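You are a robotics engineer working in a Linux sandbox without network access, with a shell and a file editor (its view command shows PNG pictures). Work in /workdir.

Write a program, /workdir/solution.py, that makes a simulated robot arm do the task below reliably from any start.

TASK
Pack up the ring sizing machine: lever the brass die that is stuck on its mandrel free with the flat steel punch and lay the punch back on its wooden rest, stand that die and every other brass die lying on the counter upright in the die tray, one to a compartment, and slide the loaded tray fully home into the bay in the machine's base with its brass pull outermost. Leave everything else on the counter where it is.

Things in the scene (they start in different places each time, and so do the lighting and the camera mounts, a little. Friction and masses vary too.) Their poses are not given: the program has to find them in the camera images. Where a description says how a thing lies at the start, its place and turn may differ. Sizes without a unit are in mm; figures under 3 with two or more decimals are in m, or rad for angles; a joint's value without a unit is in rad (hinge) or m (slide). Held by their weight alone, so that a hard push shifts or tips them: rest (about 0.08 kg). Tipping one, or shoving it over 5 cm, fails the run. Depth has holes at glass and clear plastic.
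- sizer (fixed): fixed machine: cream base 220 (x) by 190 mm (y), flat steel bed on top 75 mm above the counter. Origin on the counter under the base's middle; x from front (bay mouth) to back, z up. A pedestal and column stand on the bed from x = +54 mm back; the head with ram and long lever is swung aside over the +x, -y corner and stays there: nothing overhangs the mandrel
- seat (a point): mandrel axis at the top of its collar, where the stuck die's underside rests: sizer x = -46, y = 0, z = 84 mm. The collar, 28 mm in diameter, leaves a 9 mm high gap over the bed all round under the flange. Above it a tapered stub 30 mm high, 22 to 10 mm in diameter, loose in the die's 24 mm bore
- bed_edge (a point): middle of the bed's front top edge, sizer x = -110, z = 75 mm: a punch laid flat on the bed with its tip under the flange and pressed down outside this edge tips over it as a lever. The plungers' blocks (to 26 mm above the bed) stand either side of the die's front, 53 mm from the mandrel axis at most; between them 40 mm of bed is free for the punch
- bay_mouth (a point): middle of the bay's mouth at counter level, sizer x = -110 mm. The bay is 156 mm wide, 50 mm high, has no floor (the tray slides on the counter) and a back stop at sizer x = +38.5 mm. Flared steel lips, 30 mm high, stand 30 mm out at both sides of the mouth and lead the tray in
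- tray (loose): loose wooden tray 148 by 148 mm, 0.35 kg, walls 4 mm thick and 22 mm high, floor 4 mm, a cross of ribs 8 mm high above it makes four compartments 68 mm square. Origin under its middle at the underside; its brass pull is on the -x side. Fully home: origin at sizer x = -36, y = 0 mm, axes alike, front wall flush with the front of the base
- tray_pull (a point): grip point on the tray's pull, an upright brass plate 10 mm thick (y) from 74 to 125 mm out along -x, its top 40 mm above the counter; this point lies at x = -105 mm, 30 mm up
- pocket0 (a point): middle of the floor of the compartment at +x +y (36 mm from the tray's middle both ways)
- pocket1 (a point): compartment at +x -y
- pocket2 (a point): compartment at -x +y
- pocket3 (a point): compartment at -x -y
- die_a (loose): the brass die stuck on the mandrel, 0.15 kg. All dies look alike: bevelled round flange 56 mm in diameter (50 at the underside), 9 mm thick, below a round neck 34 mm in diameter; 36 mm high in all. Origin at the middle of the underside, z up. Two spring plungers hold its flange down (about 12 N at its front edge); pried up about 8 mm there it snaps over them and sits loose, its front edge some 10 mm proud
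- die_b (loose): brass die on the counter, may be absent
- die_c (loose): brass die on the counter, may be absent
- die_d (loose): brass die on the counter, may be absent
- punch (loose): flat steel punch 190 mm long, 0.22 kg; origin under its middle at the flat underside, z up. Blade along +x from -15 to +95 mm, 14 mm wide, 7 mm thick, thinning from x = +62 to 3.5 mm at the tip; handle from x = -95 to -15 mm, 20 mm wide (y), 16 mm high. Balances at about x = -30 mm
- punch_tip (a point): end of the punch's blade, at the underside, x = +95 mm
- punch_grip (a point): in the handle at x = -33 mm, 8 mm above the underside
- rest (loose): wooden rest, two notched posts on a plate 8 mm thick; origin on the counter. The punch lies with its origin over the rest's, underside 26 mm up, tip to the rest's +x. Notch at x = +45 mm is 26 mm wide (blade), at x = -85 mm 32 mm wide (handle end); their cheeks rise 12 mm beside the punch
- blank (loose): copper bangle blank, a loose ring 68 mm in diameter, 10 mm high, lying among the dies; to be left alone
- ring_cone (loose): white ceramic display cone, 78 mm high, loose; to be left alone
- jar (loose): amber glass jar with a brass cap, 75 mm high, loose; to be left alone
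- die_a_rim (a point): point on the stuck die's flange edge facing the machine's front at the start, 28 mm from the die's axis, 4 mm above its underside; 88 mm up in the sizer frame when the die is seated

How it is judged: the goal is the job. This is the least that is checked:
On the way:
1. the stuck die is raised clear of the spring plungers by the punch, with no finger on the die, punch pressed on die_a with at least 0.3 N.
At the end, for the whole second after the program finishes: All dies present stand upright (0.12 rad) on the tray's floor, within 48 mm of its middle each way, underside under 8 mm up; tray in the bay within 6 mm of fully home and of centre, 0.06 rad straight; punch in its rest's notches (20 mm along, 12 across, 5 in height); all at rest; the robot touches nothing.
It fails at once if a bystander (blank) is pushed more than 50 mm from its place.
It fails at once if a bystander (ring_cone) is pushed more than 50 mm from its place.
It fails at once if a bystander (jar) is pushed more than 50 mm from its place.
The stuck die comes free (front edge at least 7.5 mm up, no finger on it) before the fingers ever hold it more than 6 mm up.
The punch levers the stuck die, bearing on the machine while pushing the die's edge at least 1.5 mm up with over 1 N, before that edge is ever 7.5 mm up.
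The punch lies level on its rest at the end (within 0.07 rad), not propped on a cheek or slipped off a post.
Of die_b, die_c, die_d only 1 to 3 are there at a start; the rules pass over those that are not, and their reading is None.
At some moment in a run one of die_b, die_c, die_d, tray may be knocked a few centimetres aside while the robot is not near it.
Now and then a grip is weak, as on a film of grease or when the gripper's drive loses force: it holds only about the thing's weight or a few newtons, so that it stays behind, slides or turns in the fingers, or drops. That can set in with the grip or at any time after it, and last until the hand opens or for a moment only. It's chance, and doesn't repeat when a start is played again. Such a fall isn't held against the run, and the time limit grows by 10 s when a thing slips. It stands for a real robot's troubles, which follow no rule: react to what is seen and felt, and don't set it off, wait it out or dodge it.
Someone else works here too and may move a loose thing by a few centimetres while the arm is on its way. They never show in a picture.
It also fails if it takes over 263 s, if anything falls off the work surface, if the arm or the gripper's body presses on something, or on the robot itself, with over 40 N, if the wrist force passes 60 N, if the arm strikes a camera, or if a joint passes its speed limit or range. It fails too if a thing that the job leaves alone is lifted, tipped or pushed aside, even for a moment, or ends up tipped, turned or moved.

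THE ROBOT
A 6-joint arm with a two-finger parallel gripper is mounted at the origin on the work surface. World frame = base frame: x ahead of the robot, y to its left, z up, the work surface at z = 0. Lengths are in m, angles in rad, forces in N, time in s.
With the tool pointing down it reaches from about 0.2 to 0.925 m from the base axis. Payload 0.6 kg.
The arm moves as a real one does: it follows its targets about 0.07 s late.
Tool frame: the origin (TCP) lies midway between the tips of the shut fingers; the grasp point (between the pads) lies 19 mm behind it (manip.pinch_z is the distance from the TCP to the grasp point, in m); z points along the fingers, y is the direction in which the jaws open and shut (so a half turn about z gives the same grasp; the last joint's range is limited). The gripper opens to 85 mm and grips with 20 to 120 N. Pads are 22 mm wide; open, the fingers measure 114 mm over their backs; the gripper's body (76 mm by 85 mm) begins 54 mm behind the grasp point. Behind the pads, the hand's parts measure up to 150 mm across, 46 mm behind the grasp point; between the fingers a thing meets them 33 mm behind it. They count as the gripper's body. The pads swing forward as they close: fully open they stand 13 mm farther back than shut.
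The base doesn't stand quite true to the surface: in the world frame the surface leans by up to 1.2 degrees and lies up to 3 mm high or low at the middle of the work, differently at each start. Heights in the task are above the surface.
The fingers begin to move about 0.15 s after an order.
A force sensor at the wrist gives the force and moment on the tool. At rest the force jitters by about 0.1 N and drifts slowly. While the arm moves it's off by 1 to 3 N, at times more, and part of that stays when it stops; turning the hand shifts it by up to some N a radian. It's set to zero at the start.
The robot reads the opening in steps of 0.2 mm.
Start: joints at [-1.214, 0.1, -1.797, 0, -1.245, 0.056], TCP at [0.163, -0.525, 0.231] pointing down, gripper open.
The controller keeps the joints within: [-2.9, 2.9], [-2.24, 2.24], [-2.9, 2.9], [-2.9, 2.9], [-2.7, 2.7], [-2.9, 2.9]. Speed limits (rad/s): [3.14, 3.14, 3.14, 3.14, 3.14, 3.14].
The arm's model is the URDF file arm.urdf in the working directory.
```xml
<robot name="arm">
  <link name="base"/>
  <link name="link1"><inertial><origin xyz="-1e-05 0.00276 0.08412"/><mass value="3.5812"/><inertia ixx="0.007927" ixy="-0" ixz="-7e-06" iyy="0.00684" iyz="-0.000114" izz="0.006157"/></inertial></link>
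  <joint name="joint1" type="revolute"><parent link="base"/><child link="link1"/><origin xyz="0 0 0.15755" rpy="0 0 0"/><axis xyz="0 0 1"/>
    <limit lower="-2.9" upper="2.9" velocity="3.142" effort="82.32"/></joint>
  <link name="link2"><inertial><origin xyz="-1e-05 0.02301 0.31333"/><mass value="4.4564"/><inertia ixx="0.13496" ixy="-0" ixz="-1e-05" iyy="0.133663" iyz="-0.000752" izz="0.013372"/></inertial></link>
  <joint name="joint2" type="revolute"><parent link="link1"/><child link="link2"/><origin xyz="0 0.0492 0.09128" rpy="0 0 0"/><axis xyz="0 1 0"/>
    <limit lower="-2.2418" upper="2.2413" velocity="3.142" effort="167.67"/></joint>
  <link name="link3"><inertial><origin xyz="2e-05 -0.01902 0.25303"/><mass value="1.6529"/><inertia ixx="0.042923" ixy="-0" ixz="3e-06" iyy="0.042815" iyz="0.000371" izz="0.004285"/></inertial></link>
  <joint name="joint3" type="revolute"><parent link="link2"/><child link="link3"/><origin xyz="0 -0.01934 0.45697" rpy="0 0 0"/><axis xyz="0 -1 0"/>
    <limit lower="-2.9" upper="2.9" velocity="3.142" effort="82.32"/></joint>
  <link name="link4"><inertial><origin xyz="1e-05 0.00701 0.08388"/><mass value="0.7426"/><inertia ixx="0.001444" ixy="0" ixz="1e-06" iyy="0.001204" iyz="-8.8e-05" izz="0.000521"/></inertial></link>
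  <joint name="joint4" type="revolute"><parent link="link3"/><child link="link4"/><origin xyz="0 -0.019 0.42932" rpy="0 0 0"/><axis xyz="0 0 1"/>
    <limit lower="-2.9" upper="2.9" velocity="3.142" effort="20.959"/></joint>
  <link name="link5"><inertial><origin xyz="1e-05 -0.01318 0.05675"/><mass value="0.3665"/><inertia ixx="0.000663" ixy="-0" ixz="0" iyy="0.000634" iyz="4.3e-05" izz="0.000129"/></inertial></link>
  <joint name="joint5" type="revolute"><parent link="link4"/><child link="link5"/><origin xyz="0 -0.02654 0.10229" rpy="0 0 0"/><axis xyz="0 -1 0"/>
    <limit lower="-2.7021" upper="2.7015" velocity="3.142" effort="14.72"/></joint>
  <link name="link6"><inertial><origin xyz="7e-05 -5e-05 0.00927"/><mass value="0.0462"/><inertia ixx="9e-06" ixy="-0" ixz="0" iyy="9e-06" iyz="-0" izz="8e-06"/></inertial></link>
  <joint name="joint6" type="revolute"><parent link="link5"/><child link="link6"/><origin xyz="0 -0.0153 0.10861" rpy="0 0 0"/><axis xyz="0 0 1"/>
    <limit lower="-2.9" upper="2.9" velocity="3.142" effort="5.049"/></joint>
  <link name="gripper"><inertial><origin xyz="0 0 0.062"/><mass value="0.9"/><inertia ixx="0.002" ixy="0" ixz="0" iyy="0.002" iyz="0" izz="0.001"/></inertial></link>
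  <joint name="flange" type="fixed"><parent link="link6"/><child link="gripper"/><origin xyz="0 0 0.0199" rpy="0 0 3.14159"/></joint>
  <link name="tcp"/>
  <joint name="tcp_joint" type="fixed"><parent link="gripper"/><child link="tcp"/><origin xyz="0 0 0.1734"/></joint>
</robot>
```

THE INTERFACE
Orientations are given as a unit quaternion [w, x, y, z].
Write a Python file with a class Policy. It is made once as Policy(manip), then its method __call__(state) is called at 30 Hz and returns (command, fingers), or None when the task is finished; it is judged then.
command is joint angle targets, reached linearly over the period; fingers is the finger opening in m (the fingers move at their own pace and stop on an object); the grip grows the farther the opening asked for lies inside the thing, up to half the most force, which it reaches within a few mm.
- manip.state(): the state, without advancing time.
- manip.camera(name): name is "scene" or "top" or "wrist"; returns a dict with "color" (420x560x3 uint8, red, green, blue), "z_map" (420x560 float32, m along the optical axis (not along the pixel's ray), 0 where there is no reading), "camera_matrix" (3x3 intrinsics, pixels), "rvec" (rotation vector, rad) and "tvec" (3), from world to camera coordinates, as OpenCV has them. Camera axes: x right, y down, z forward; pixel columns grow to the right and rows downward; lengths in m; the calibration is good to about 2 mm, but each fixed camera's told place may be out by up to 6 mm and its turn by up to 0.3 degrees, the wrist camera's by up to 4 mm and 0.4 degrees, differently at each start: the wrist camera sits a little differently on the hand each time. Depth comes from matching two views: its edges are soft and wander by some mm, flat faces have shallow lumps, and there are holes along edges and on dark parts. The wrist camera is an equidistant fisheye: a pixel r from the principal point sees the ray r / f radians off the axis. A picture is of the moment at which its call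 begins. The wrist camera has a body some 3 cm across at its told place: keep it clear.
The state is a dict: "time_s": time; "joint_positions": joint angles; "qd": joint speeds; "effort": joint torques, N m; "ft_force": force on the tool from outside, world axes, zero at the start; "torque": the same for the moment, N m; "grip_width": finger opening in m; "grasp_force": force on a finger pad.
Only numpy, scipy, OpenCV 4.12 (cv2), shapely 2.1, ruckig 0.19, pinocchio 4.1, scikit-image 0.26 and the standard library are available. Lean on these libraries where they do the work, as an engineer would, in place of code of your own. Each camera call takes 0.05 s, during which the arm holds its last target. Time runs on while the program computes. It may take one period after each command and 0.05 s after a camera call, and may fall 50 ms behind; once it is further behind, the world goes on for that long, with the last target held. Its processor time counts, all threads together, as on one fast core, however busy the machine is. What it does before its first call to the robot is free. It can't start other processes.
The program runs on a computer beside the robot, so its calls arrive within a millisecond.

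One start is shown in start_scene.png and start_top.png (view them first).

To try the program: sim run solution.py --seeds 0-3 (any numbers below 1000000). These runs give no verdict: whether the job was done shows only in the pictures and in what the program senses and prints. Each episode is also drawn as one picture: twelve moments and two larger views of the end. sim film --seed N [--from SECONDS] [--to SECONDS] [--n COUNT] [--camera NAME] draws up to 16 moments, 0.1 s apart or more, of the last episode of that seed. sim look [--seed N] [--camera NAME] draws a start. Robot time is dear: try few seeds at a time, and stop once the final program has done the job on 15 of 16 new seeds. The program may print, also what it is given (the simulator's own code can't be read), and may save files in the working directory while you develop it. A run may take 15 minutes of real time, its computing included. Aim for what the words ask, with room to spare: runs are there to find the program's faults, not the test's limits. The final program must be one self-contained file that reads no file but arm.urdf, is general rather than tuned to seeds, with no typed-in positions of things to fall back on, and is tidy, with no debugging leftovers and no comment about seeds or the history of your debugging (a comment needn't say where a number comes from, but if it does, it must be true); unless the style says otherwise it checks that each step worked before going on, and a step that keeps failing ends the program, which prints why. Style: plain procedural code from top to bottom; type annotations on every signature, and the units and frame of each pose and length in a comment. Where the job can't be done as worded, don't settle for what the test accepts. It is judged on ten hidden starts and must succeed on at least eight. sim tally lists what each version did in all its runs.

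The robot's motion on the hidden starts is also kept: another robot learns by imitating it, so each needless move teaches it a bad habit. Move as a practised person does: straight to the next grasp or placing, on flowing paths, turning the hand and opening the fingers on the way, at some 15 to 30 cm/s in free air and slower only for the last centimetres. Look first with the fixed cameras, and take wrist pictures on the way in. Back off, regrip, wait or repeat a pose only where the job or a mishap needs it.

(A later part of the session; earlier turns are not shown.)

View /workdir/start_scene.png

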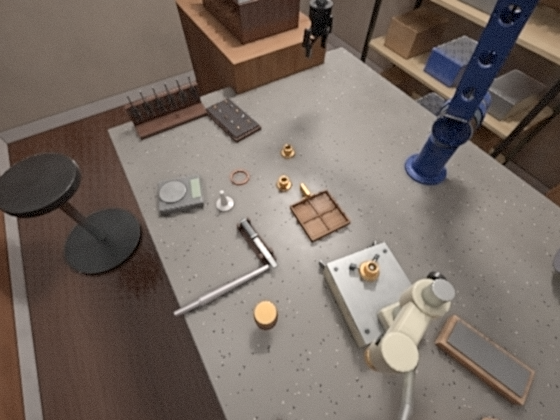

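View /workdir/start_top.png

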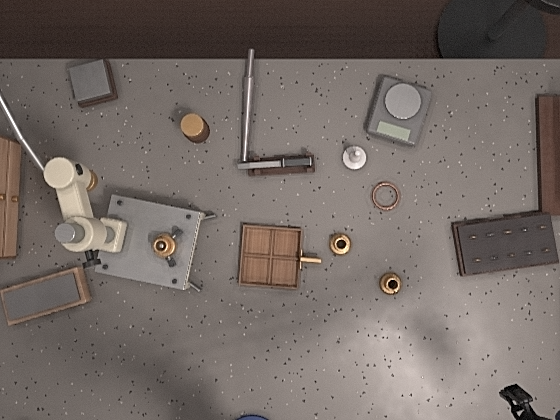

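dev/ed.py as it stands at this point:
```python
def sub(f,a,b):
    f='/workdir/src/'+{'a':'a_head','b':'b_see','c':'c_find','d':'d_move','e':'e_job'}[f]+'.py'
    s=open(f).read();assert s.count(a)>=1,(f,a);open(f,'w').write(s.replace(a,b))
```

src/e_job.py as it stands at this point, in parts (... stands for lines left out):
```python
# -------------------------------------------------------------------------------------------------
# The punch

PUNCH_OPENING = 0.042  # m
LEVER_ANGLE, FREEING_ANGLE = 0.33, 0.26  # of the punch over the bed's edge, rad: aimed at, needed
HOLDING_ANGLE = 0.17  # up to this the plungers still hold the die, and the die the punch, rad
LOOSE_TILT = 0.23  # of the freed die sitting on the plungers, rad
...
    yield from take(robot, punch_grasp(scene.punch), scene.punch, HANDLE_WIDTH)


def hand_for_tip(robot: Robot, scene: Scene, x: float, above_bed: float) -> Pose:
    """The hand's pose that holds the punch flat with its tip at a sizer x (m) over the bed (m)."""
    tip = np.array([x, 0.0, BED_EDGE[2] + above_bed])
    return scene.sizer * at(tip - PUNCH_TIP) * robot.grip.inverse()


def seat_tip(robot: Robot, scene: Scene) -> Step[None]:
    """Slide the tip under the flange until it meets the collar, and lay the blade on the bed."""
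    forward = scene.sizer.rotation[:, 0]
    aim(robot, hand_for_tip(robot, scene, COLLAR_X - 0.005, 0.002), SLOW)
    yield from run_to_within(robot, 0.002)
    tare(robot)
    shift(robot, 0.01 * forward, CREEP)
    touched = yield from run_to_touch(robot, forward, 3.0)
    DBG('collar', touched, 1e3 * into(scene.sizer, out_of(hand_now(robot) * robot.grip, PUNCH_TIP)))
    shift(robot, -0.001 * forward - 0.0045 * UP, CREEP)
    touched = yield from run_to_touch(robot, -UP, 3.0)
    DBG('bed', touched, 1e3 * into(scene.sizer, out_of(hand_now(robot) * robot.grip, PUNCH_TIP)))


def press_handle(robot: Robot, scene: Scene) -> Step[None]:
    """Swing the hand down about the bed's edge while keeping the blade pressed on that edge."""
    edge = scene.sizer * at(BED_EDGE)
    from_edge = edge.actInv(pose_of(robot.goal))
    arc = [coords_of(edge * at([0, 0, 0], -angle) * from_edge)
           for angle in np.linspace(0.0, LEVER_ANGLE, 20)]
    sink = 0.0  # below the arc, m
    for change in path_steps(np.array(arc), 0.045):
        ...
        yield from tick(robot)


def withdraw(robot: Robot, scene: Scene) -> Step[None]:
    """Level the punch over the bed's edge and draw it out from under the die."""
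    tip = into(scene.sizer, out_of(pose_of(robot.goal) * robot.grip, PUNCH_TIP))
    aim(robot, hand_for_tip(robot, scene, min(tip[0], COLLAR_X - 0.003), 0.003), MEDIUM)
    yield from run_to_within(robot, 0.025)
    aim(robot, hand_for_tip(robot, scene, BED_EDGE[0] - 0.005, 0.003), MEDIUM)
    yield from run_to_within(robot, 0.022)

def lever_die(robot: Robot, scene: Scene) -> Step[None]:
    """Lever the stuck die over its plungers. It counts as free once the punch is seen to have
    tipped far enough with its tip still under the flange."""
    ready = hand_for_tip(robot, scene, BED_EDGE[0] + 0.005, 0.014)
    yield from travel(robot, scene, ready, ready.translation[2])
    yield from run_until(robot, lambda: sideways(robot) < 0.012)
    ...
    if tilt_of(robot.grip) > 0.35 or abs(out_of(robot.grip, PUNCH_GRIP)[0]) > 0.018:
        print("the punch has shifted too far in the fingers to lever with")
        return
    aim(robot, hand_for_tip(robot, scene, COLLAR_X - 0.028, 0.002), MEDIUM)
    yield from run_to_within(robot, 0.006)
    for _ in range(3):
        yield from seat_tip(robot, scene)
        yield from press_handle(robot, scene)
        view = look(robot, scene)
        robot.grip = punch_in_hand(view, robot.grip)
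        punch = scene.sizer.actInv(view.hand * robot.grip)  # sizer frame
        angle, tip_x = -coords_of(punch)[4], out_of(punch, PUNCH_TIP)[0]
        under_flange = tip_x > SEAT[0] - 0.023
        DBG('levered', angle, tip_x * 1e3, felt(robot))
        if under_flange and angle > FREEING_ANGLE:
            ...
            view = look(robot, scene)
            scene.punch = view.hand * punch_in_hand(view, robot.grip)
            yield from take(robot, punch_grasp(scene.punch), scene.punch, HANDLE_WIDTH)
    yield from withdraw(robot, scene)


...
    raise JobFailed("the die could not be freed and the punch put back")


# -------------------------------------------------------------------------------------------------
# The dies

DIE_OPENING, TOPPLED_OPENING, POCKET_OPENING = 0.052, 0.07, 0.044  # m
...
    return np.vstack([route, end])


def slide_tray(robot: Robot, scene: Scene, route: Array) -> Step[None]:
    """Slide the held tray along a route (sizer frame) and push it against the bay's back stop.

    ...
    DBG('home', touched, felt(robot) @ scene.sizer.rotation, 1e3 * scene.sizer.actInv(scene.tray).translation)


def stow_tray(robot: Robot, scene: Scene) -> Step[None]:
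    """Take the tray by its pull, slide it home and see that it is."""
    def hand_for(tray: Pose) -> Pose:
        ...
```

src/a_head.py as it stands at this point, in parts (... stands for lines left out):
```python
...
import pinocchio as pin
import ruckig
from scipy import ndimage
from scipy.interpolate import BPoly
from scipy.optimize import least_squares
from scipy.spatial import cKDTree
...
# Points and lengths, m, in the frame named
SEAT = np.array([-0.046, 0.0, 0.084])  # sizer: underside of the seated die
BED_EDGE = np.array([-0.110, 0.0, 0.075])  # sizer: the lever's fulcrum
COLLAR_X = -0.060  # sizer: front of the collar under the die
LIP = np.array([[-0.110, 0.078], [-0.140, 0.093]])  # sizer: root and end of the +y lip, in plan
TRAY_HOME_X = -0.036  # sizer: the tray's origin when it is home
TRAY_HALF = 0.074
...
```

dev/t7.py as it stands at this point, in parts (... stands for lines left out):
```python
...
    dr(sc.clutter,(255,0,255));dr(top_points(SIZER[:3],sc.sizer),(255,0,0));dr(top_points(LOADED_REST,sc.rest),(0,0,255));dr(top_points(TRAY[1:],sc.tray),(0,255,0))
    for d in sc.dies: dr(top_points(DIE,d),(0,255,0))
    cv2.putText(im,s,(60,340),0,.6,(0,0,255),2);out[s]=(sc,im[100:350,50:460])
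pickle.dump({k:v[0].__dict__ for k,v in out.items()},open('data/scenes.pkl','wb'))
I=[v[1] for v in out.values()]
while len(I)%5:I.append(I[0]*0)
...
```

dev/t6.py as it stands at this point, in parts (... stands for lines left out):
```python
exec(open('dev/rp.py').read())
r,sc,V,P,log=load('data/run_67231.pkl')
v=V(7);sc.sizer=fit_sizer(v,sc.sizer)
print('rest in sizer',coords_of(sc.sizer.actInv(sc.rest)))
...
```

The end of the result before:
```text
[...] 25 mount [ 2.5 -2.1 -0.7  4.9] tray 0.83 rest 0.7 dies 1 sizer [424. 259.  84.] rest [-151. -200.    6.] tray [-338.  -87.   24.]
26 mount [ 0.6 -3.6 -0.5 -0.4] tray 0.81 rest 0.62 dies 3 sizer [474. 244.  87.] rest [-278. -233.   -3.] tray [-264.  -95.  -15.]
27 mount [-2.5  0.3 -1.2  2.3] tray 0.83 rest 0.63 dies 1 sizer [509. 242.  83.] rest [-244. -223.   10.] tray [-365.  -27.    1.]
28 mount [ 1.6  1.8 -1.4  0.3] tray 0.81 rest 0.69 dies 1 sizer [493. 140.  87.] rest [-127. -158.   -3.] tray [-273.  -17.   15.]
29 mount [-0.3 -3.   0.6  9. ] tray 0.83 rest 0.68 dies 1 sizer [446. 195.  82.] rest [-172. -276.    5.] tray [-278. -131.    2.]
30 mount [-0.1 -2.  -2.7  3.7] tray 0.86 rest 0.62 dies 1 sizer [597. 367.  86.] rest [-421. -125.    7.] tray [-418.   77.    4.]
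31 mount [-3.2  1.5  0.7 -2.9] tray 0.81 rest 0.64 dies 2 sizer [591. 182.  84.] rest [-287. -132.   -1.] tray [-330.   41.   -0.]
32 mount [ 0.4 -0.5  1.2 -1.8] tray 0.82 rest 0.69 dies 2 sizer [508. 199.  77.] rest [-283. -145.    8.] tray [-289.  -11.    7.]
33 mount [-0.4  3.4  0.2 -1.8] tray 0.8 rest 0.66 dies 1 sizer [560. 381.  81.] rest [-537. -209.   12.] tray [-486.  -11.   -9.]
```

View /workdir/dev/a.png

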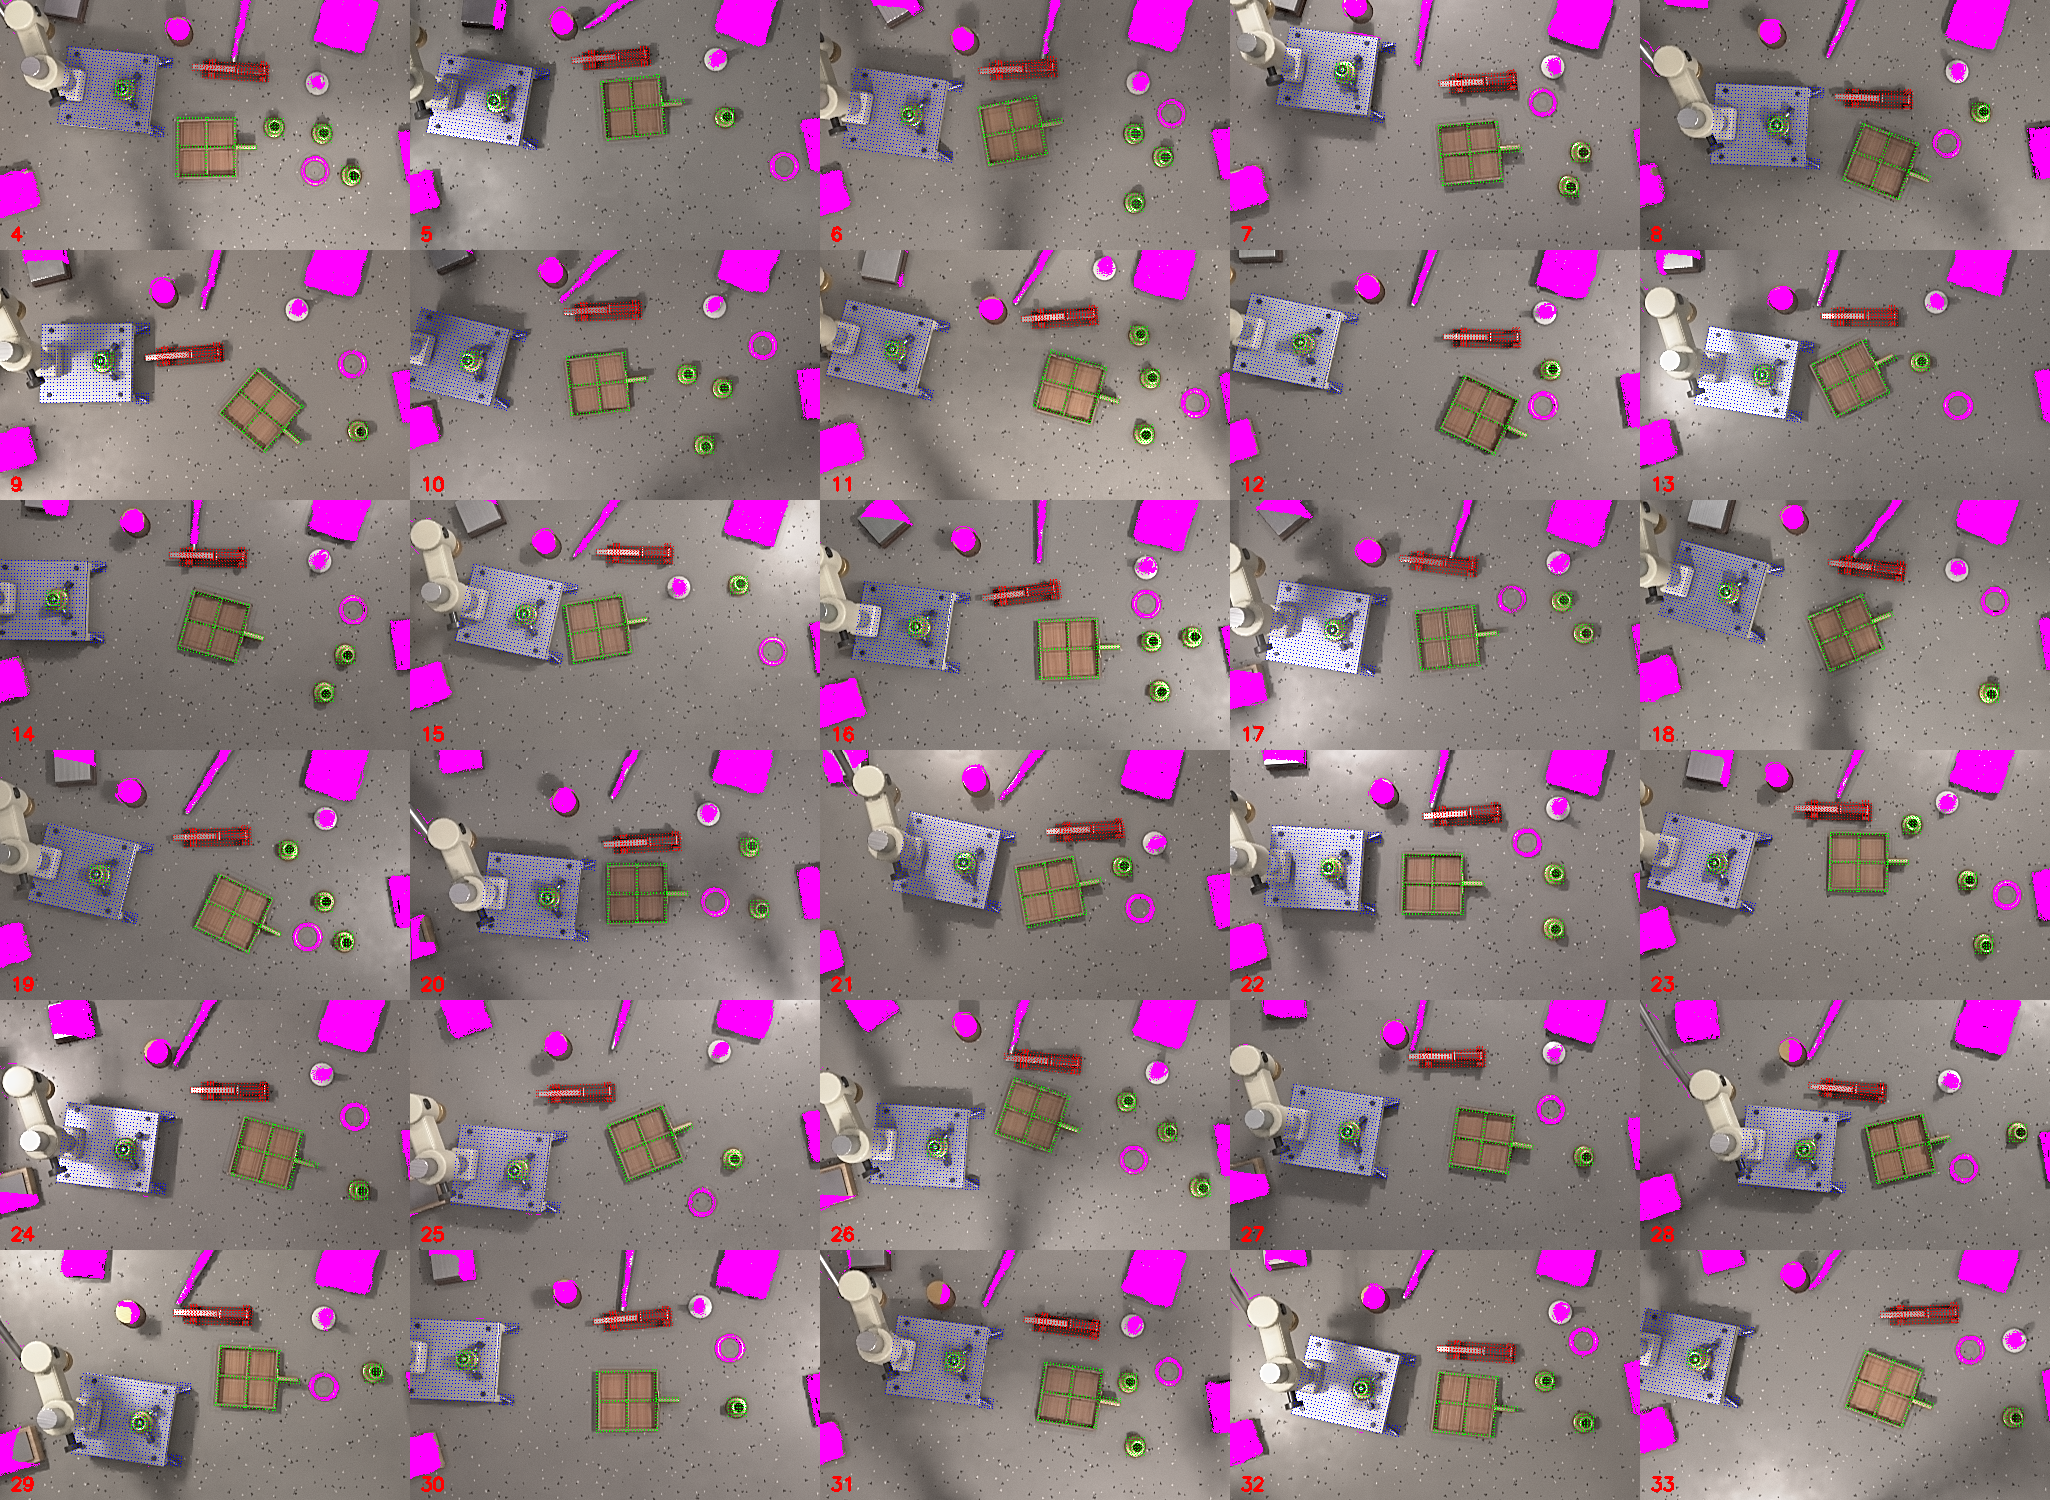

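```bash
cd /workdir; python - <<'E'
import sys;sys.path.insert(0,'dev')
from ed import sub
s=open('src/e_job.py').read()
a=s.index('# -------------------------------------------------------------------------------------------------\n# The tray')
b=s.index('def slide_tray')
s=s[:a]+'''# -------------------------------------------------------------------------------------------------
# The tray's route. A route is a list of the tray's [x, y (m), yaw (rad)] in the sizer frame.

HELD_TRAY_PLAN = np.vstack([TRAY_PLAN, MM * np.array([-119, -95, -19, 19, -999, 999])])  # + fingers
BLADE_OVERLAP = 0.01  # the tip of the punch on its rest may pass this far over the tray's wall, m
WANTED_ROOM, LEAST_ROOM = 0.014, 0.003  # between the tray and loose things, m
ENTERED = np.array([BED_EDGE[0] - TRAY_HALF + 0.05, 0.0, 0.0])  # from here on the route is straight
NEARLY_HOME = np.array([TRAY_HOME_X - 0.004, 0.0, 0.0])


def room_along(route: Array, points: Array) -> Array:
    """The distance (m) from the held tray at each place of a route to each point [x, y] (m)."""
    dx, dy = points[:, 0] - route[:, :1], points[:, 1] - route[:, 1:2]
    cos, sin = np.cos(route[:, 2:]), np.sin(route[:, 2:])
    local = np.c_[(cos * dx + sin * dy).ravel(), (cos * dy - sin * dx).ravel(), np.zeros(dx.size)]
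    return box_distance(HELD_TRAY_PLAN, local).reshape(dx.shape)


def route_obstacles(scene: Scene, rest: Pose, start: Array) -> tuple[Array, Array]:
    """Points [x, y] (m, sizer frame) of the bay's mouth and of the loose things near the route."""
    side = np.vstack([np.linspace(*LIP, 7), np.linspace(LIP[0], [-0.05, LIP[0, 1]], 8)])
    rest_shape = np.vstack([REST[:1], LOADED_REST[-1] - [0, BLADE_OVERLAP, 0, 0, 0, 0]])
    clutter = scene.clutter[box_distance(TRAY_PLAN, into(scene.tray, scene.clutter)) > 0.003]
    loose = into(scene.sizer, np.vstack([top_points(rest_shape, rest), clutter]))[:, :2]
    loose = loose[np.unique(np.rint(loose / 0.005), axis=0, return_index=True)[1]]
    corridor = np.linspace(start - [0.02, 0, 0], ENTERED - [0.08, 0, 0], 8)
    return np.vstack([side, side * [1, -1]]), loose[room_along(corridor, loose).min(axis=0) < 0.06]


def tray_route(scene: Scene, rest: Pose) -> Array | None:
    """A smooth route to just short of home with the rest at a pose; None if there is no room."""
    tray = scene.sizer.actInv(scene.tray)
    start = np.r_[tray.translation[:2], yaw_of(tray)]
    if start[0] > ENTERED[0] - 0.01:
        return np.array([start, (start + NEARLY_HOME) * [0.5, 0, 0], NEARLY_HOME])
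    mouth, loose = route_obstacles(scene, rest, start)
    at_start = room_along(start[None], loose)[0]
    wanted_loose = np.clip(at_start, LEAST_ROOM, WANTED_ROOM)
    wanted_mouth = np.minimum(np.abs(mouth[:, 1]) - TRAY_HALF - 0.0005, 0.01)
    spline = BSpline(np.r_[0, 0, 0, np.linspace(0, 1, 6), 1, 1, 1], np.eye(8), 3)
    coarse, fine = spline(np.linspace(0, 1, 28)), spline(np.linspace(0, 1, 100))

    def controls(inner: Array) -> Array:
        return np.vstack([start, inner.reshape(-1, 3), ENTERED - [0.01, 0, 0], ENTERED])

    def cost(inner: Array) -> Array:
        route = coarse @ controls(inner)
        legs = np.diff(route * [1, 1, 0.12], axis=0)
        crowding = [(wanted_mouth - room_along(route, mouth)).max(axis=1, initial=0.0) * 12,
                    (wanted_loose - room_along(route, loose)).max(axis=1, initial=0.0) * 4]
        return np.r_[legs.ravel(), 5 * np.diff(legs, axis=0).ravel(), *crowding] / MM

    guesses = []
    for yaw in (0.0, -0.15, 0.15, -0.3, 0.3):  # at which the tray's front comes up to the lips
        before = np.array([LIP[1, 0] - TRAY_HALF - 0.005, -0.09 * yaw, yaw])
        for backing in (0.0, 0.04):
            guesses.append(np.r_[0.8 * start + 0.2 * before - [backing, 0, 0],
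                                 0.3 * start + 0.7 * before - [backing, 0, 0], before,
                                 (before + ENTERED) / 2, ENTERED - [0.025, 0, 0]])
    for guess in sorted(guesses, key=lambda inner: np.linalg.norm(cost(inner)))[:2]:
        inner = least_squares(cost, guess, x_scale=np.tile([0.01, 0.01, 0.08], 5), max_nfev=30,
                              ftol=0.01).x
        route = fine @ controls(inner)
        spare = room_along(route, loose) - np.minimum(at_start - 0.001, LEAST_ROOM)
        DBG('route', start, 'mouth', room_along(route[3:], mouth).min(), 'loose', room_along(route, loose).min(initial=1), 'back', start[0] - route[:, 0].min(), len(loose))
        if room_along(route[3:], mouth).min() > -0.001 and spare.min(initial=1.0) > 0:
            return np.vstack([route, NEARLY_HOME])
    return None


def place_aside(scene: Scene) -> Pose:
    """The nearest clear place for a rest that stands in the tray's way."""
    for distance in (0.5 * REST_SHIFT, REST_SHIFT):
        for heading in np.radians([270, 235, 205, 180]):  # sizer frame
            change = scene.sizer.rotation @ [np.cos(heading), np.sin(heading), 0.0] * distance
            rest = at(change) * scene.rest
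            clear = box_distance(REST_PLAN, into(rest, scene.clutter)).min() > 0.008
            if clear and tray_route(scene, rest) is not None:
                return rest
    raise JobFailed("the tray cannot get to the bay: its way is blocked, and setting the punch's "
                    f"rest aside by {REST_SHIFT / MM:.0f} mm would not clear it")


# -------------------------------------------------------------------------------------------------
# The tray

PULL_OPENING = 0.032  # m
PULL_GRIP = np.array([-0.107, 0.0, 0.014])  # tray frame, m: the TCP when gripping the pull
SLIDE_SPEED = 0.13  # m/s
JAM_FORCE = 20.0  # N
POST_GRIP = np.array([-0.085, 0.0, 0.012])  # rest frame, m: the TCP when gripping the rear post
POST_WIDTH, POST_OPENING = 0.046, 0.062  # m


'''+s[b:]
s=s.replace('''def place_aside''','''def place_aside''').replace('''ENTERED = np''','''REST_SHIFT = 0.043  # the farthest the rest is ever set aside, m
ENTERED = np''',1)
a=s.index('def stow_tray');b=s.index('# -------------------------------------------------------------------------------------------------\n# The job')
s=s[:a]+'''def push_home(robot: Robot, scene: Scene) -> Step[None]:
    """Take the tray by its pull, slide it home and see that it is."""
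    def hand_for(tray: Pose) -> Pose:
        return tray * at(PULL_GRIP)

    robot.next_opening = PULL_OPENING
    scene.tray, _ = yield from close_in(robot, scene, "the tray", scene.tray, hand_for,
                                        partial(locate_tray, scene))
    yield from take(robot, hand_for(scene.tray), scene.tray, PULL_WIDTH)
    route = tray_route(scene, scene.rest)
    if route is None:
        raise Mishap("its way is blocked")
    yield from slide_tray(robot, scene, route)
    yield from let_go(robot, PULL_OPENING)
    tray = fit_tray(look(robot, scene), scene.tray, 0.03)
    if tray is None:
        raise Mishap("it is not to be seen in the bay")
    scene.tray = tray
    x, y, _ = scene.sizer.actInv(tray).translation
    DBG('tray error', (x - TRAY_HOME_X) * 1e3, y * 1e3)
    if x < TRAY_HOME_X - 0.0035 or abs(y) > 0.006:
        raise Mishap("it is not fully home")


def move_rest(robot: Robot, scene: Scene, place: Pose) -> Step[None]:
    """Slide the rest, with the punch on it, to a place, holding it by its rear post."""
    def hand_for(rest: Pose) -> Pose:
        return rest * at(POST_GRIP)

    robot.next_opening = POST_OPENING
    for _ in range(3):
        try:
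            scene.rest, _ = yield from close_in(robot, scene, "the rest", scene.rest, hand_for,
                                                partial(locate_rest, loaded=True))
            yield from take(robot, hand_for(scene.rest), scene.rest, POST_WIDTH)
            aim(robot, at(0.001 * UP) * hand_for(place), SLOW)
            yield from run_to_within(robot, 0.0)
            yield from let_go(robot, POST_OPENING)
            shift(robot, 0.08 * UP)
            yield from run_to_within(robot, 0.01)
            view = look(robot, scene)
            scene.rest = locate_rest(view, place, NEAR, loaded=True) or scene.rest
            if gap(scene.rest, place) < 0.005 and punch_on_rest(view, scene.rest) is not None:
                return
        except Mishap as mishap:
            print(f"rest: {mishap}")
            yield from let_go(robot, POST_OPENING)
    raise JobFailed("the rest could not be slid to its place with the punch on it")


def stow_tray(robot: Robot, scene: Scene) -> Step[None]:
    """Get the tray home. If the rest bars every way, it is set aside for that and put back."""
    rest_place = None
    for _ in range(5):
        if rest_place is None and tray_route(scene, scene.rest) is None:
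            rest_place, aside = scene.rest, place_aside(scene)
            print("the punch's rest bars the tray's way; setting it aside for the moment")
            yield from move_rest(robot, scene, aside)
        try:
            yield from push_home(robot, scene)
            break
        except Mishap as mishap:
            print(f"tray: {mishap}")
            yield from let_go(robot, PULL_OPENING)
    else:
        raise JobFailed("the tray could not be slid home")
    if rest_place is not None:
        yield from move_rest(robot, scene, rest_place)


'''+s[b:]
open('src/e_job.py','w').write(s)
sub('a','import BPoly','import BSpline')
sub('a','[-0.140, 0.093]','[-0.141, 0.093]')
# lever heading
sub('e','''def hand_for_tip(robot: Robot, scene: Scene, x: float, above_bed: float) -> Pose:
    """The hand's pose that holds the punch flat with its tip at a sizer x (m) over the bed (m)."""
    tip = np.array([x, 0.0, BED_EDGE[2] + above_bed])
    return scene.sizer * at(tip - PUNCH_TIP) * robot.grip.inverse()


def seat_tip(robot: Robot, scene: Scene) -> Step[None]:
    """Slide the tip under the flange until it meets the collar, and lay the blade on the bed."""
    forward = scene.sizer.rotation[:, 0]
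    aim(robot, hand_for_tip(robot, scene, COLLAR_X - 0.005, 0.002), SLOW)''','''def hand_for_tip(robot: Robot, line: Pose, x: float, above_bed: float) -> Pose:
    """The hand's pose that holds the punch flat along a lever line, with its tip at an x (m) of
    that line's frame and some way (m) above the bed."""
    return line * at([x, 0.0, above_bed] - PUNCH_TIP) * robot.grip.inverse()


def tipped(scene: Scene, pose: Pose, angle: float) -> Pose:
    """A pose after it has swung by an angle (rad) about the bed's edge, the outer side down."""
    edge = scene.sizer * at(BED_EDGE)
    return edge * at([0, 0, 0], -angle) * edge.actInv(pose)


def lever_line(robot: Robot, scene: Scene) -> Pose:
    """The frame to lever in: origin on the bed under the mandrel, x along the punch. It is square
    to the bed's edge unless the handle or the fingers would then come down on the rest."""
    rest = top_points(REST, scene.rest)

    def room(line: Pose) -> float:
        hand = tipped(scene, hand_for_tip(robot, line, COLLAR_X, 0.0), LEVER_ANGLE + 0.04)
        return min(box_distance(PUNCH_FROM_ABOVE + [0, 0, 0, 0, 0.045, 0], into(hand * robot.grip, rest)).min(),
                   box_distance(hand_boxes(HANDLE_WIDTH), into(hand, rest)).min(), 0.006)

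    return max((scene.sizer * at([SEAT[0], 0.0, BED_EDGE[2]], yaw=yaw)
                for yaw in (0.0, -0.08, 0.08, -0.16, 0.16, -0.24, 0.24)), key=room)


def seat_tip(robot: Robot, line: Pose) -> Step[None]:
    """Slide the tip under the flange until it meets the collar, and lay the blade on the bed."""
    forward = line.rotation[:, 0]
    aim(robot, hand_for_tip(robot, line, COLLAR_X - 0.004, 0.002), SLOW)''')
sub('e','PUNCH_FROM_ABOVE + [0, 0, 0, 0, 0.045, 0]','PUNCH')
sub('e','into(scene.sizer, out_of(hand_now(robot) * robot.grip, PUNCH_TIP))','into(line, out_of(hand_now(robot) * robot.grip, PUNCH_TIP))')
sub('e','''    edge = scene.sizer * at(BED_EDGE)
    from_edge = edge.actInv(pose_of(robot.goal))
    arc = [coords_of(edge * at([0, 0, 0], -angle) * from_edge)
''','''    arc = [coords_of(tipped(scene, pose_of(robot.goal), angle))
''')
sub('e','def withdraw(robot: Robot, scene: Scene)','def withdraw(robot: Robot, line: Pose)')
sub('e','''    tip = into(scene.sizer, out_of(pose_of(robot.goal) * robot.grip, PUNCH_TIP))
    aim(robot, hand_for_tip(robot, scene, min(tip[0], COLLAR_X - 0.003), 0.003), MEDIUM)''','''    tip = into(line, out_of(pose_of(robot.goal) * robot.grip, PUNCH_TIP))
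    aim(robot, hand_for_tip(robot, line, min(tip[0], COLLAR_X - 0.003), 0.003), MEDIUM)''')
sub('e','hand_for_tip(robot, scene, BED_EDGE[0] - 0.005, 0.003)','hand_for_tip(robot, line, CLEAR_X - 0.01, 0.003)')
sub('e','    ready = hand_for_tip(robot, scene, BED_EDGE[0] + 0.005, 0.014)','    line = lever_line(robot, scene)\n    ready = hand_for_tip(robot, line, CLEAR_X, 0.014)')
sub('e','hand_for_tip(robot, scene, COLLAR_X - 0.028, 0.002)','hand_for_tip(robot, line, COLLAR_X - 0.028, 0.002)')
sub('e','seat_tip(robot, scene)','seat_tip(robot, line)')
sub('e','withdraw(robot, scene)','withdraw(robot, line)')
sub('e','punch = scene.sizer.actInv(view.hand * robot.grip)  # sizer frame','punch = line.actInv(view.hand * robot.grip)  # lever line frame')
sub('e','tip_x > SEAT[0] - 0.023','tip_x > UNDER_X')
sub('e','LEVER_ANGLE, FREEING_ANGLE = 0.33, 0.26','''# Places of the tip, m, as x from the mandrel's axis: at the collar, still under the flange, and
# clear of the plungers' blocks
COLLAR_X, UNDER_X, CLEAR_X = -0.014, -0.023, -0.059
LEVER_ANGLE, FREEING_ANGLE = 0.31, 0.26''')
sub('a','COLLAR_X = -0.060  # sizer: front of the collar under the die\n','')
E
cat > dev/t8.py <<'E'
exec(open('dev/rp.py').read())
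S=pickle.load(open('data/scenes.pkl','rb'));S={k:Scene(**v) for k,v in S.items()}
r,sc,V,P,log=load('data/run_67231.pkl');sc.sizer=fit_sizer(V(7),sc.sizer);S['1']=sc
r.grip=punch_grasp(sc.punch).actInv(sc.punch)
L=[]
for k,sc in S.items():
    print(k,'lever',round(yaw_of(sc.sizer.actInv(lever_line(r,sc))),2),end='')
    rest=sc.rest;route=T(tray_route,sc,rest)
    if route is None:
        try: rest=T(place_aside,sc);route=tray_route(sc,rest)
        except JobFailed as e: print(e);route=np.zeros((0,3))
    im=np.full((400,500,3),255,np.uint8);px=lambda p:np.c_[60-into(sc.sizer,p)[:,0]*750-50,200+into(sc.sizer,p)[:,1]*750].astype(np.int32)
    def dr(p,col):
        for x,y in px(p): cv2.circle(im,(int(x),int(y)),1,col,-1)
    dr(sc.clutter,(0,0,0));dr(out_of(sc.sizer,np.c_[route_obstacles(sc,rest,ENTERED)[0],np.zeros(30)]),(255,0,0));dr(top_points(LOADED_REST,rest),(0,0,255))
    for x,y,a in route[::11]:
        cv2.polylines(im,[px(out_of(sc.sizer*at([x,y,0],yaw=a),MM*np.array([[74,74,0],[74,-74,0],[-74,-74,0],[-74,74,0]])))],True,(0,150,0),1,cv2.LINE_AA)
    if len(route):cv2.polylines(im,[px(np.array([out_of(sc.sizer*at([x,y,0],yaw=a),PULL_GRIP) for x,y,a in route]))],False,(255,0,255),2,cv2.LINE_AA)
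    cv2.putText(im,k,(5,20),0,.7,(0,0,0),2)
    if k in '1 4 7 8 9 13 15 18 26 29 22 12'.split():L.append(im)
cv2.imwrite('dev/a.png',np.vstack([np.hstack(L[i:i+4]) for i in range(0,12,4)]))
E
OMP_NUM_THREADS=1 python dev/t8.py | tail -n +8
```

View /workdir/dev/a.png

```text
     sizer 349 0.8854 [ 1.9 -2.1] 0.0135
4 lever 0.0     route [-0.251   0.1131  0.0945] mouth -0.0001 loose 0.0019 back 0.013 135
     route [-0.251   0.1131  0.0945] mouth -0.0011 loose 0.0024 back 0.0007 135
tray_route 140ms
     route [-0.251   0.1131  0.0945] mouth 0.0006 loose 0.0081 back 0.0 115
place_aside 85ms
     route [-0.251   0.1131  0.0945] mouth 0.0006 loose 0.0081 back 0.0 115
5 lever 0.0     route [-0.3615 -0.0402  0.2693] mouth 0.0036 loose 0.0273 back 0.0 99
tray_route 56ms
6 lever 0.0     route [-0.2796  0.0029  0.324 ] mouth 0.0035 loose 0.0366 back 0.0 42
tray_route 50ms
7 lever 0.0     route [-0.3661  0.1441  0.2193] mouth -0.0007 loose -0.0166 back 0.0 176
     route [-0.3661  0.1441  0.2193] mouth -0.0015 loose -0.0136 back 0.0001 176
tray_route 139ms
     route [-0.3661  0.1441  0.2193] mouth -0.0002 loose -0.0131 back 0.0 156
     route [-0.3661  0.1441  0.2193] mouth -0.0013 loose -0.0139 back 0.0 156
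     route [-0.3661  0.1441  0.2193] mouth -0.0003 loose -0.0141 back 0.0006 151
     route [-0.3661  0.1441  0.2193] mouth -0.0002 loose -0.0142 back 0.0 151
     route [-0.3661  0.1441  0.2193] mouth -0.0007 loose -0.0138 back 0.0 154
     route [-0.3661  0.1441  0.2193] mouth -0.0005 loose -0.0134 back 0.0 154
     route [-0.3661  0.1441  0.2193] mouth -0.0026 loose -0.0132 back 0.0 158
     route [-0.3661  0.1441  0.2193] mouth 0.0014 loose -0.0138 back 0.0 158
     route [-0.3661  0.1441  0.2193] mouth 0.0004 loose -0.0141 back 0.0008 137
     route [-0.3661  0.1441  0.2193] mouth 0.0007 loose -0.014 back 0.0 137
     route [-0.3661  0.1441  0.2193] mouth 0.0004 loose -0.0141 back 0.0008 126
     route [-0.3661  0.1441  0.2193] mouth 0.0007 loose -0.014 back 0.0 126
     route [-0.3661  0.1441  0.2193] mouth -0.0007 loose -0.0134 back 0.0 129
     route [-0.3661  0.1441  0.2193] mouth 0.0 loose -0.013 back 0.0 129
the tray cannot get to the bay: its way is blocked, and setting the punch's rest aside by 43 mm would not clear it
8 lever 0.0     route [-0.2928  0.0752 -0.2942] mouth -0.0026 loose -0.0148 back 0.0 221
     route [-0.2928  0.0752 -0.2942] mouth -0.0013 loose -0.0151 back 0.0 221
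tray_route 138ms
     route [-0.2928  0.0752 -0.2942] mouth 0.0018 loose 0.0043 back 0.0 207
place_aside 49ms
     route [-0.2928  0.0752 -0.2942] mouth 0.0018 loose 0.0043 back 0.0 207
9 lever -0.24     route [-0.4225  0.1207 -0.723 ] mouth -0.0184 loose -0.0645 back 0.0972 167
     route [-0.4225  0.1207 -0.723 ] mouth -0.0159 loose -0.0646 back 0.0 167
tray_route 96ms
     route [-0.4225  0.1207 -0.723 ] mouth -0.0076 loose -0.0553 back 0.0 167
     route [-0.4225  0.1207 -0.723 ] mouth -0.0029 loose -0.0539 back 0.0 167
     route [-0.4225  0.1207 -0.723 ] mouth -0.0052 loose -0.0477 back 0.0 167
     route [-0.4225  0.1207 -0.723 ] mouth -0.0036 loose -0.0516 back 0.0 167
     route [-0.4225  0.1207 -0.723 ] mouth -0.0063 loose -0.0489 back 0.0 167
     route [-0.4225  0.1207 -0.723 ] mouth -0.012 loose -0.0497 back 0.0 167
     route [-0.4225  0.1207 -0.723 ] mouth -0.0053 loose -0.0531 back 0.0 168
     route [-0.4225  0.1207 -0.723 ] mouth -0.0052 loose -0.0556 back 0.0 168
     route [-0.4225  0.1207 -0.723 ] mouth -0.001 loose -0.0362 back 0.0 169
     route [-0.4225  0.1207 -0.723 ] mouth -0.0009 loose -0.0362 back 0.0 169
     route [-0.4225  0.1207 -0.723 ] mouth -0.0037 loose -0.0299 back 0.0 167
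     route [-0.4225  0.1207 -0.723 ] mouth -0.003 loose -0.0299 back 0.0 167
     route [-0.4225  0.1207 -0.723 ] mouth -0.0057 loose -0.0333 back 0.0 169
     route [-0.4225  0.1207 -0.723 ] mouth -0.0045 loose -0.0335 back 0.0 169
     route [-0.4225  0.1207 -0.723 ] mouth -0.0069 loose -0.0449 back 0.0 167
     route [-0.4225  0.1207 -0.723 ] mouth -0.0093 loose -0.0453 back 0.0 167
the tray cannot get to the bay: its way is blocked, and setting the punch's rest aside by 43 mm would not clear it
10 lever 0.0     route [-0.3462 -0.0177  0.3193] mouth 0.0035 loose 1.0 back 0.0 0
tray_route 21ms
11 lever 0.0     route [-0.4751 -0.0088 -0.0896] mouth 0.0035 loose 0.0475 back 0.0 34
tray_route 25ms
12 lever 0.0     route [-0.4858  0.0835 -0.2243] mouth 0.0036 loose 0.0296 back 0.0 112
tray_route 56ms
13 lever 0.0     route [-0.2477 -0.0283  0.5934] mouth 0.0034 loose 0.0375 back 0.0 29
tray_route 32ms
14 lever 0.0     route [-0.4145  0.0568 -0.2194] mouth 0.0037 loose 0.042 back 0.0 37
tray_route 30ms
15 lever 0.0     route [-0.2119 -0.002   0.394 ] mouth 0.0033 loose 1.0 back 0.0 0
tray_route 30ms
16 lever 0.0     route [-0.4057  0.006   0.1445] mouth 0.0024 loose 0.0056 back 0.0 128
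tray_route 50ms
17 lever 0.0     route [-0.3066 -0.0209  0.2393] mouth 0.0037 loose 0.0468 back 0.0 38
tray_route 31ms
18 lever 0.0     route [-0.338   0.017   0.6634] mouth 0.0035 loose 0.0341 back 0.0 30
tray_route 49ms
19 lever 0.0     route [-0.3723  0.0252 -0.2143] mouth 0.0037 loose 0.0361 back 0.0 89
tray_route 42ms
20 lever 0.0     route [-0.2534 -0.0281  0.09  ] mouth 0.0034 loose 0.0268 back 0.0 153
tray_route 71ms
21 lever 0.0     route [-0.2568  0.0258  0.424 ] mouth 0.0032 loose 0.0212 back 0.0 51
tray_route 58ms
22 lever 0.0     route [-0.2785  0.0172  0.08  ] mouth 0.0035 loose 0.0549 back 0.0 5
tray_route 42ms
23 lever 0.0     route [-0.3709 -0.0825  0.2045] mouth 0.0034 loose 0.0362 back 0.0 60
tray_route 39ms
24 lever 0.0     route [-0.3824 -0.0255 -0.1294] mouth 0.0035 loose 0.0379 back 0.0 47
tray_route 46ms
25 lever 0.0     route [-0.3384 -0.0868  0.4187] mouth 0.003 loose 0.0359 back 0.0 1
tray_route 38ms
26 lever 0.0     route [-0.264  -0.0947 -0.2642] mouth 0.0035 loose 0.0292 back 0.0 74
tray_route 41ms
27 lever 0.0     route [-0.3651 -0.0269  0.0198] mouth 0.0036 loose 0.0584 back 0.0 32
tray_route 34ms
28 lever 0.0     route [-0.2728 -0.0166  0.2594] mouth 0.0035 loose 0.0344 back 0.0 82
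tray_route 36ms
29 lever 0.0     route [-0.2785 -0.1312  0.0298] mouth 0.0034 loose 0.0276 back 0.0 73
tray_route 73ms
30 lever 0.0     route [-0.4182  0.0773  0.07  ] mouth 0.0036 loose 0.0446 back 0.0 16
tray_route 65ms
31 lever 0.0     route [-0.3303  0.0415 -0.0002] mouth 0.0035 loose 0.0374 back 0.0 71
tray_route 56ms
32 lever 0.0     route [-0.2887 -0.0113  0.1298] mouth 0.0037 loose 0.0341 back 0.0 76
tray_route 44ms
33 lever 0.0     route [-0.4857 -0.0113 -0.1496] mouth 0.0035 loose 1.0 back 0.0 0
tray_route 35ms
1 lever -0.08     route [-0.2592  0.127  -0.2329] mouth -0.0057 loose -0.0274 back 0.0237 192
     route [-0.2592  0.127  -0.2329] mouth -0.0063 loose -0.026 back 0.0 192
tray_route 204ms
     route [-0.2592  0.127  -0.2329] mouth -0.0029 loose -0.0142 back 0.0201 181
     route [-0.2592  0.127  -0.2329] mouth -0.0022 loose -0.0135 back 0.0 181
     route [-0.2592  0.127  -0.2329] mouth -0.0025 loose -0.0114 back 0.0198 173
     route [-0.2592  0.127  -0.2329] mouth -0.0021 loose -0.011 back 0.0 173
     route [-0.2592  0.127  -0.2329] mouth -0.0029 loose -0.0142 back 0.0187 170
     route [-0.2592  0.127  -0.2329] mouth -0.0021 loose -0.0137 back 0.0019 170
     route [-0.2592  0.127  -0.2329] mouth -0.0036 loose -0.0158 back 0.0178 176
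     route [-0.2592  0.127  -0.2329] mouth -0.0036 loose -0.017 back 0.0 176
     route [-0.2592  0.127  -0.2329] mouth -0.0008 loose -0.008 back 0.0191 167
     route [-0.2592  0.127  -0.2329] mouth 0.0001 loose -0.0074 back 0.0189 167
     route [-0.2592  0.127  -0.2329] mouth -0.002 loose 0.0048 back 0.0037 149
     route [-0.2592  0.127  -0.2329] mouth -0.0023 loose 0.0055 back 0.0007 149
     route [-0.2592  0.127  -0.2329] mouth -0.0021 loose 0.0003 back 0.0054 148
     route [-0.2592  0.127  -0.2329] mouth -0.0026 loose 0.0016 back 0.0 148
     route [-0.2592  0.127  -0.2329] mouth -0.0038 loose -0.0042 back 0.0188 155
     route [-0.2592  0.127  -0.2329] mouth -0.0021 loose -0.0071 back 0.0062 155
the tray cannot get to the bay: its way is blocked, and setting the punch's rest aside by 43 mm would not clear it
```

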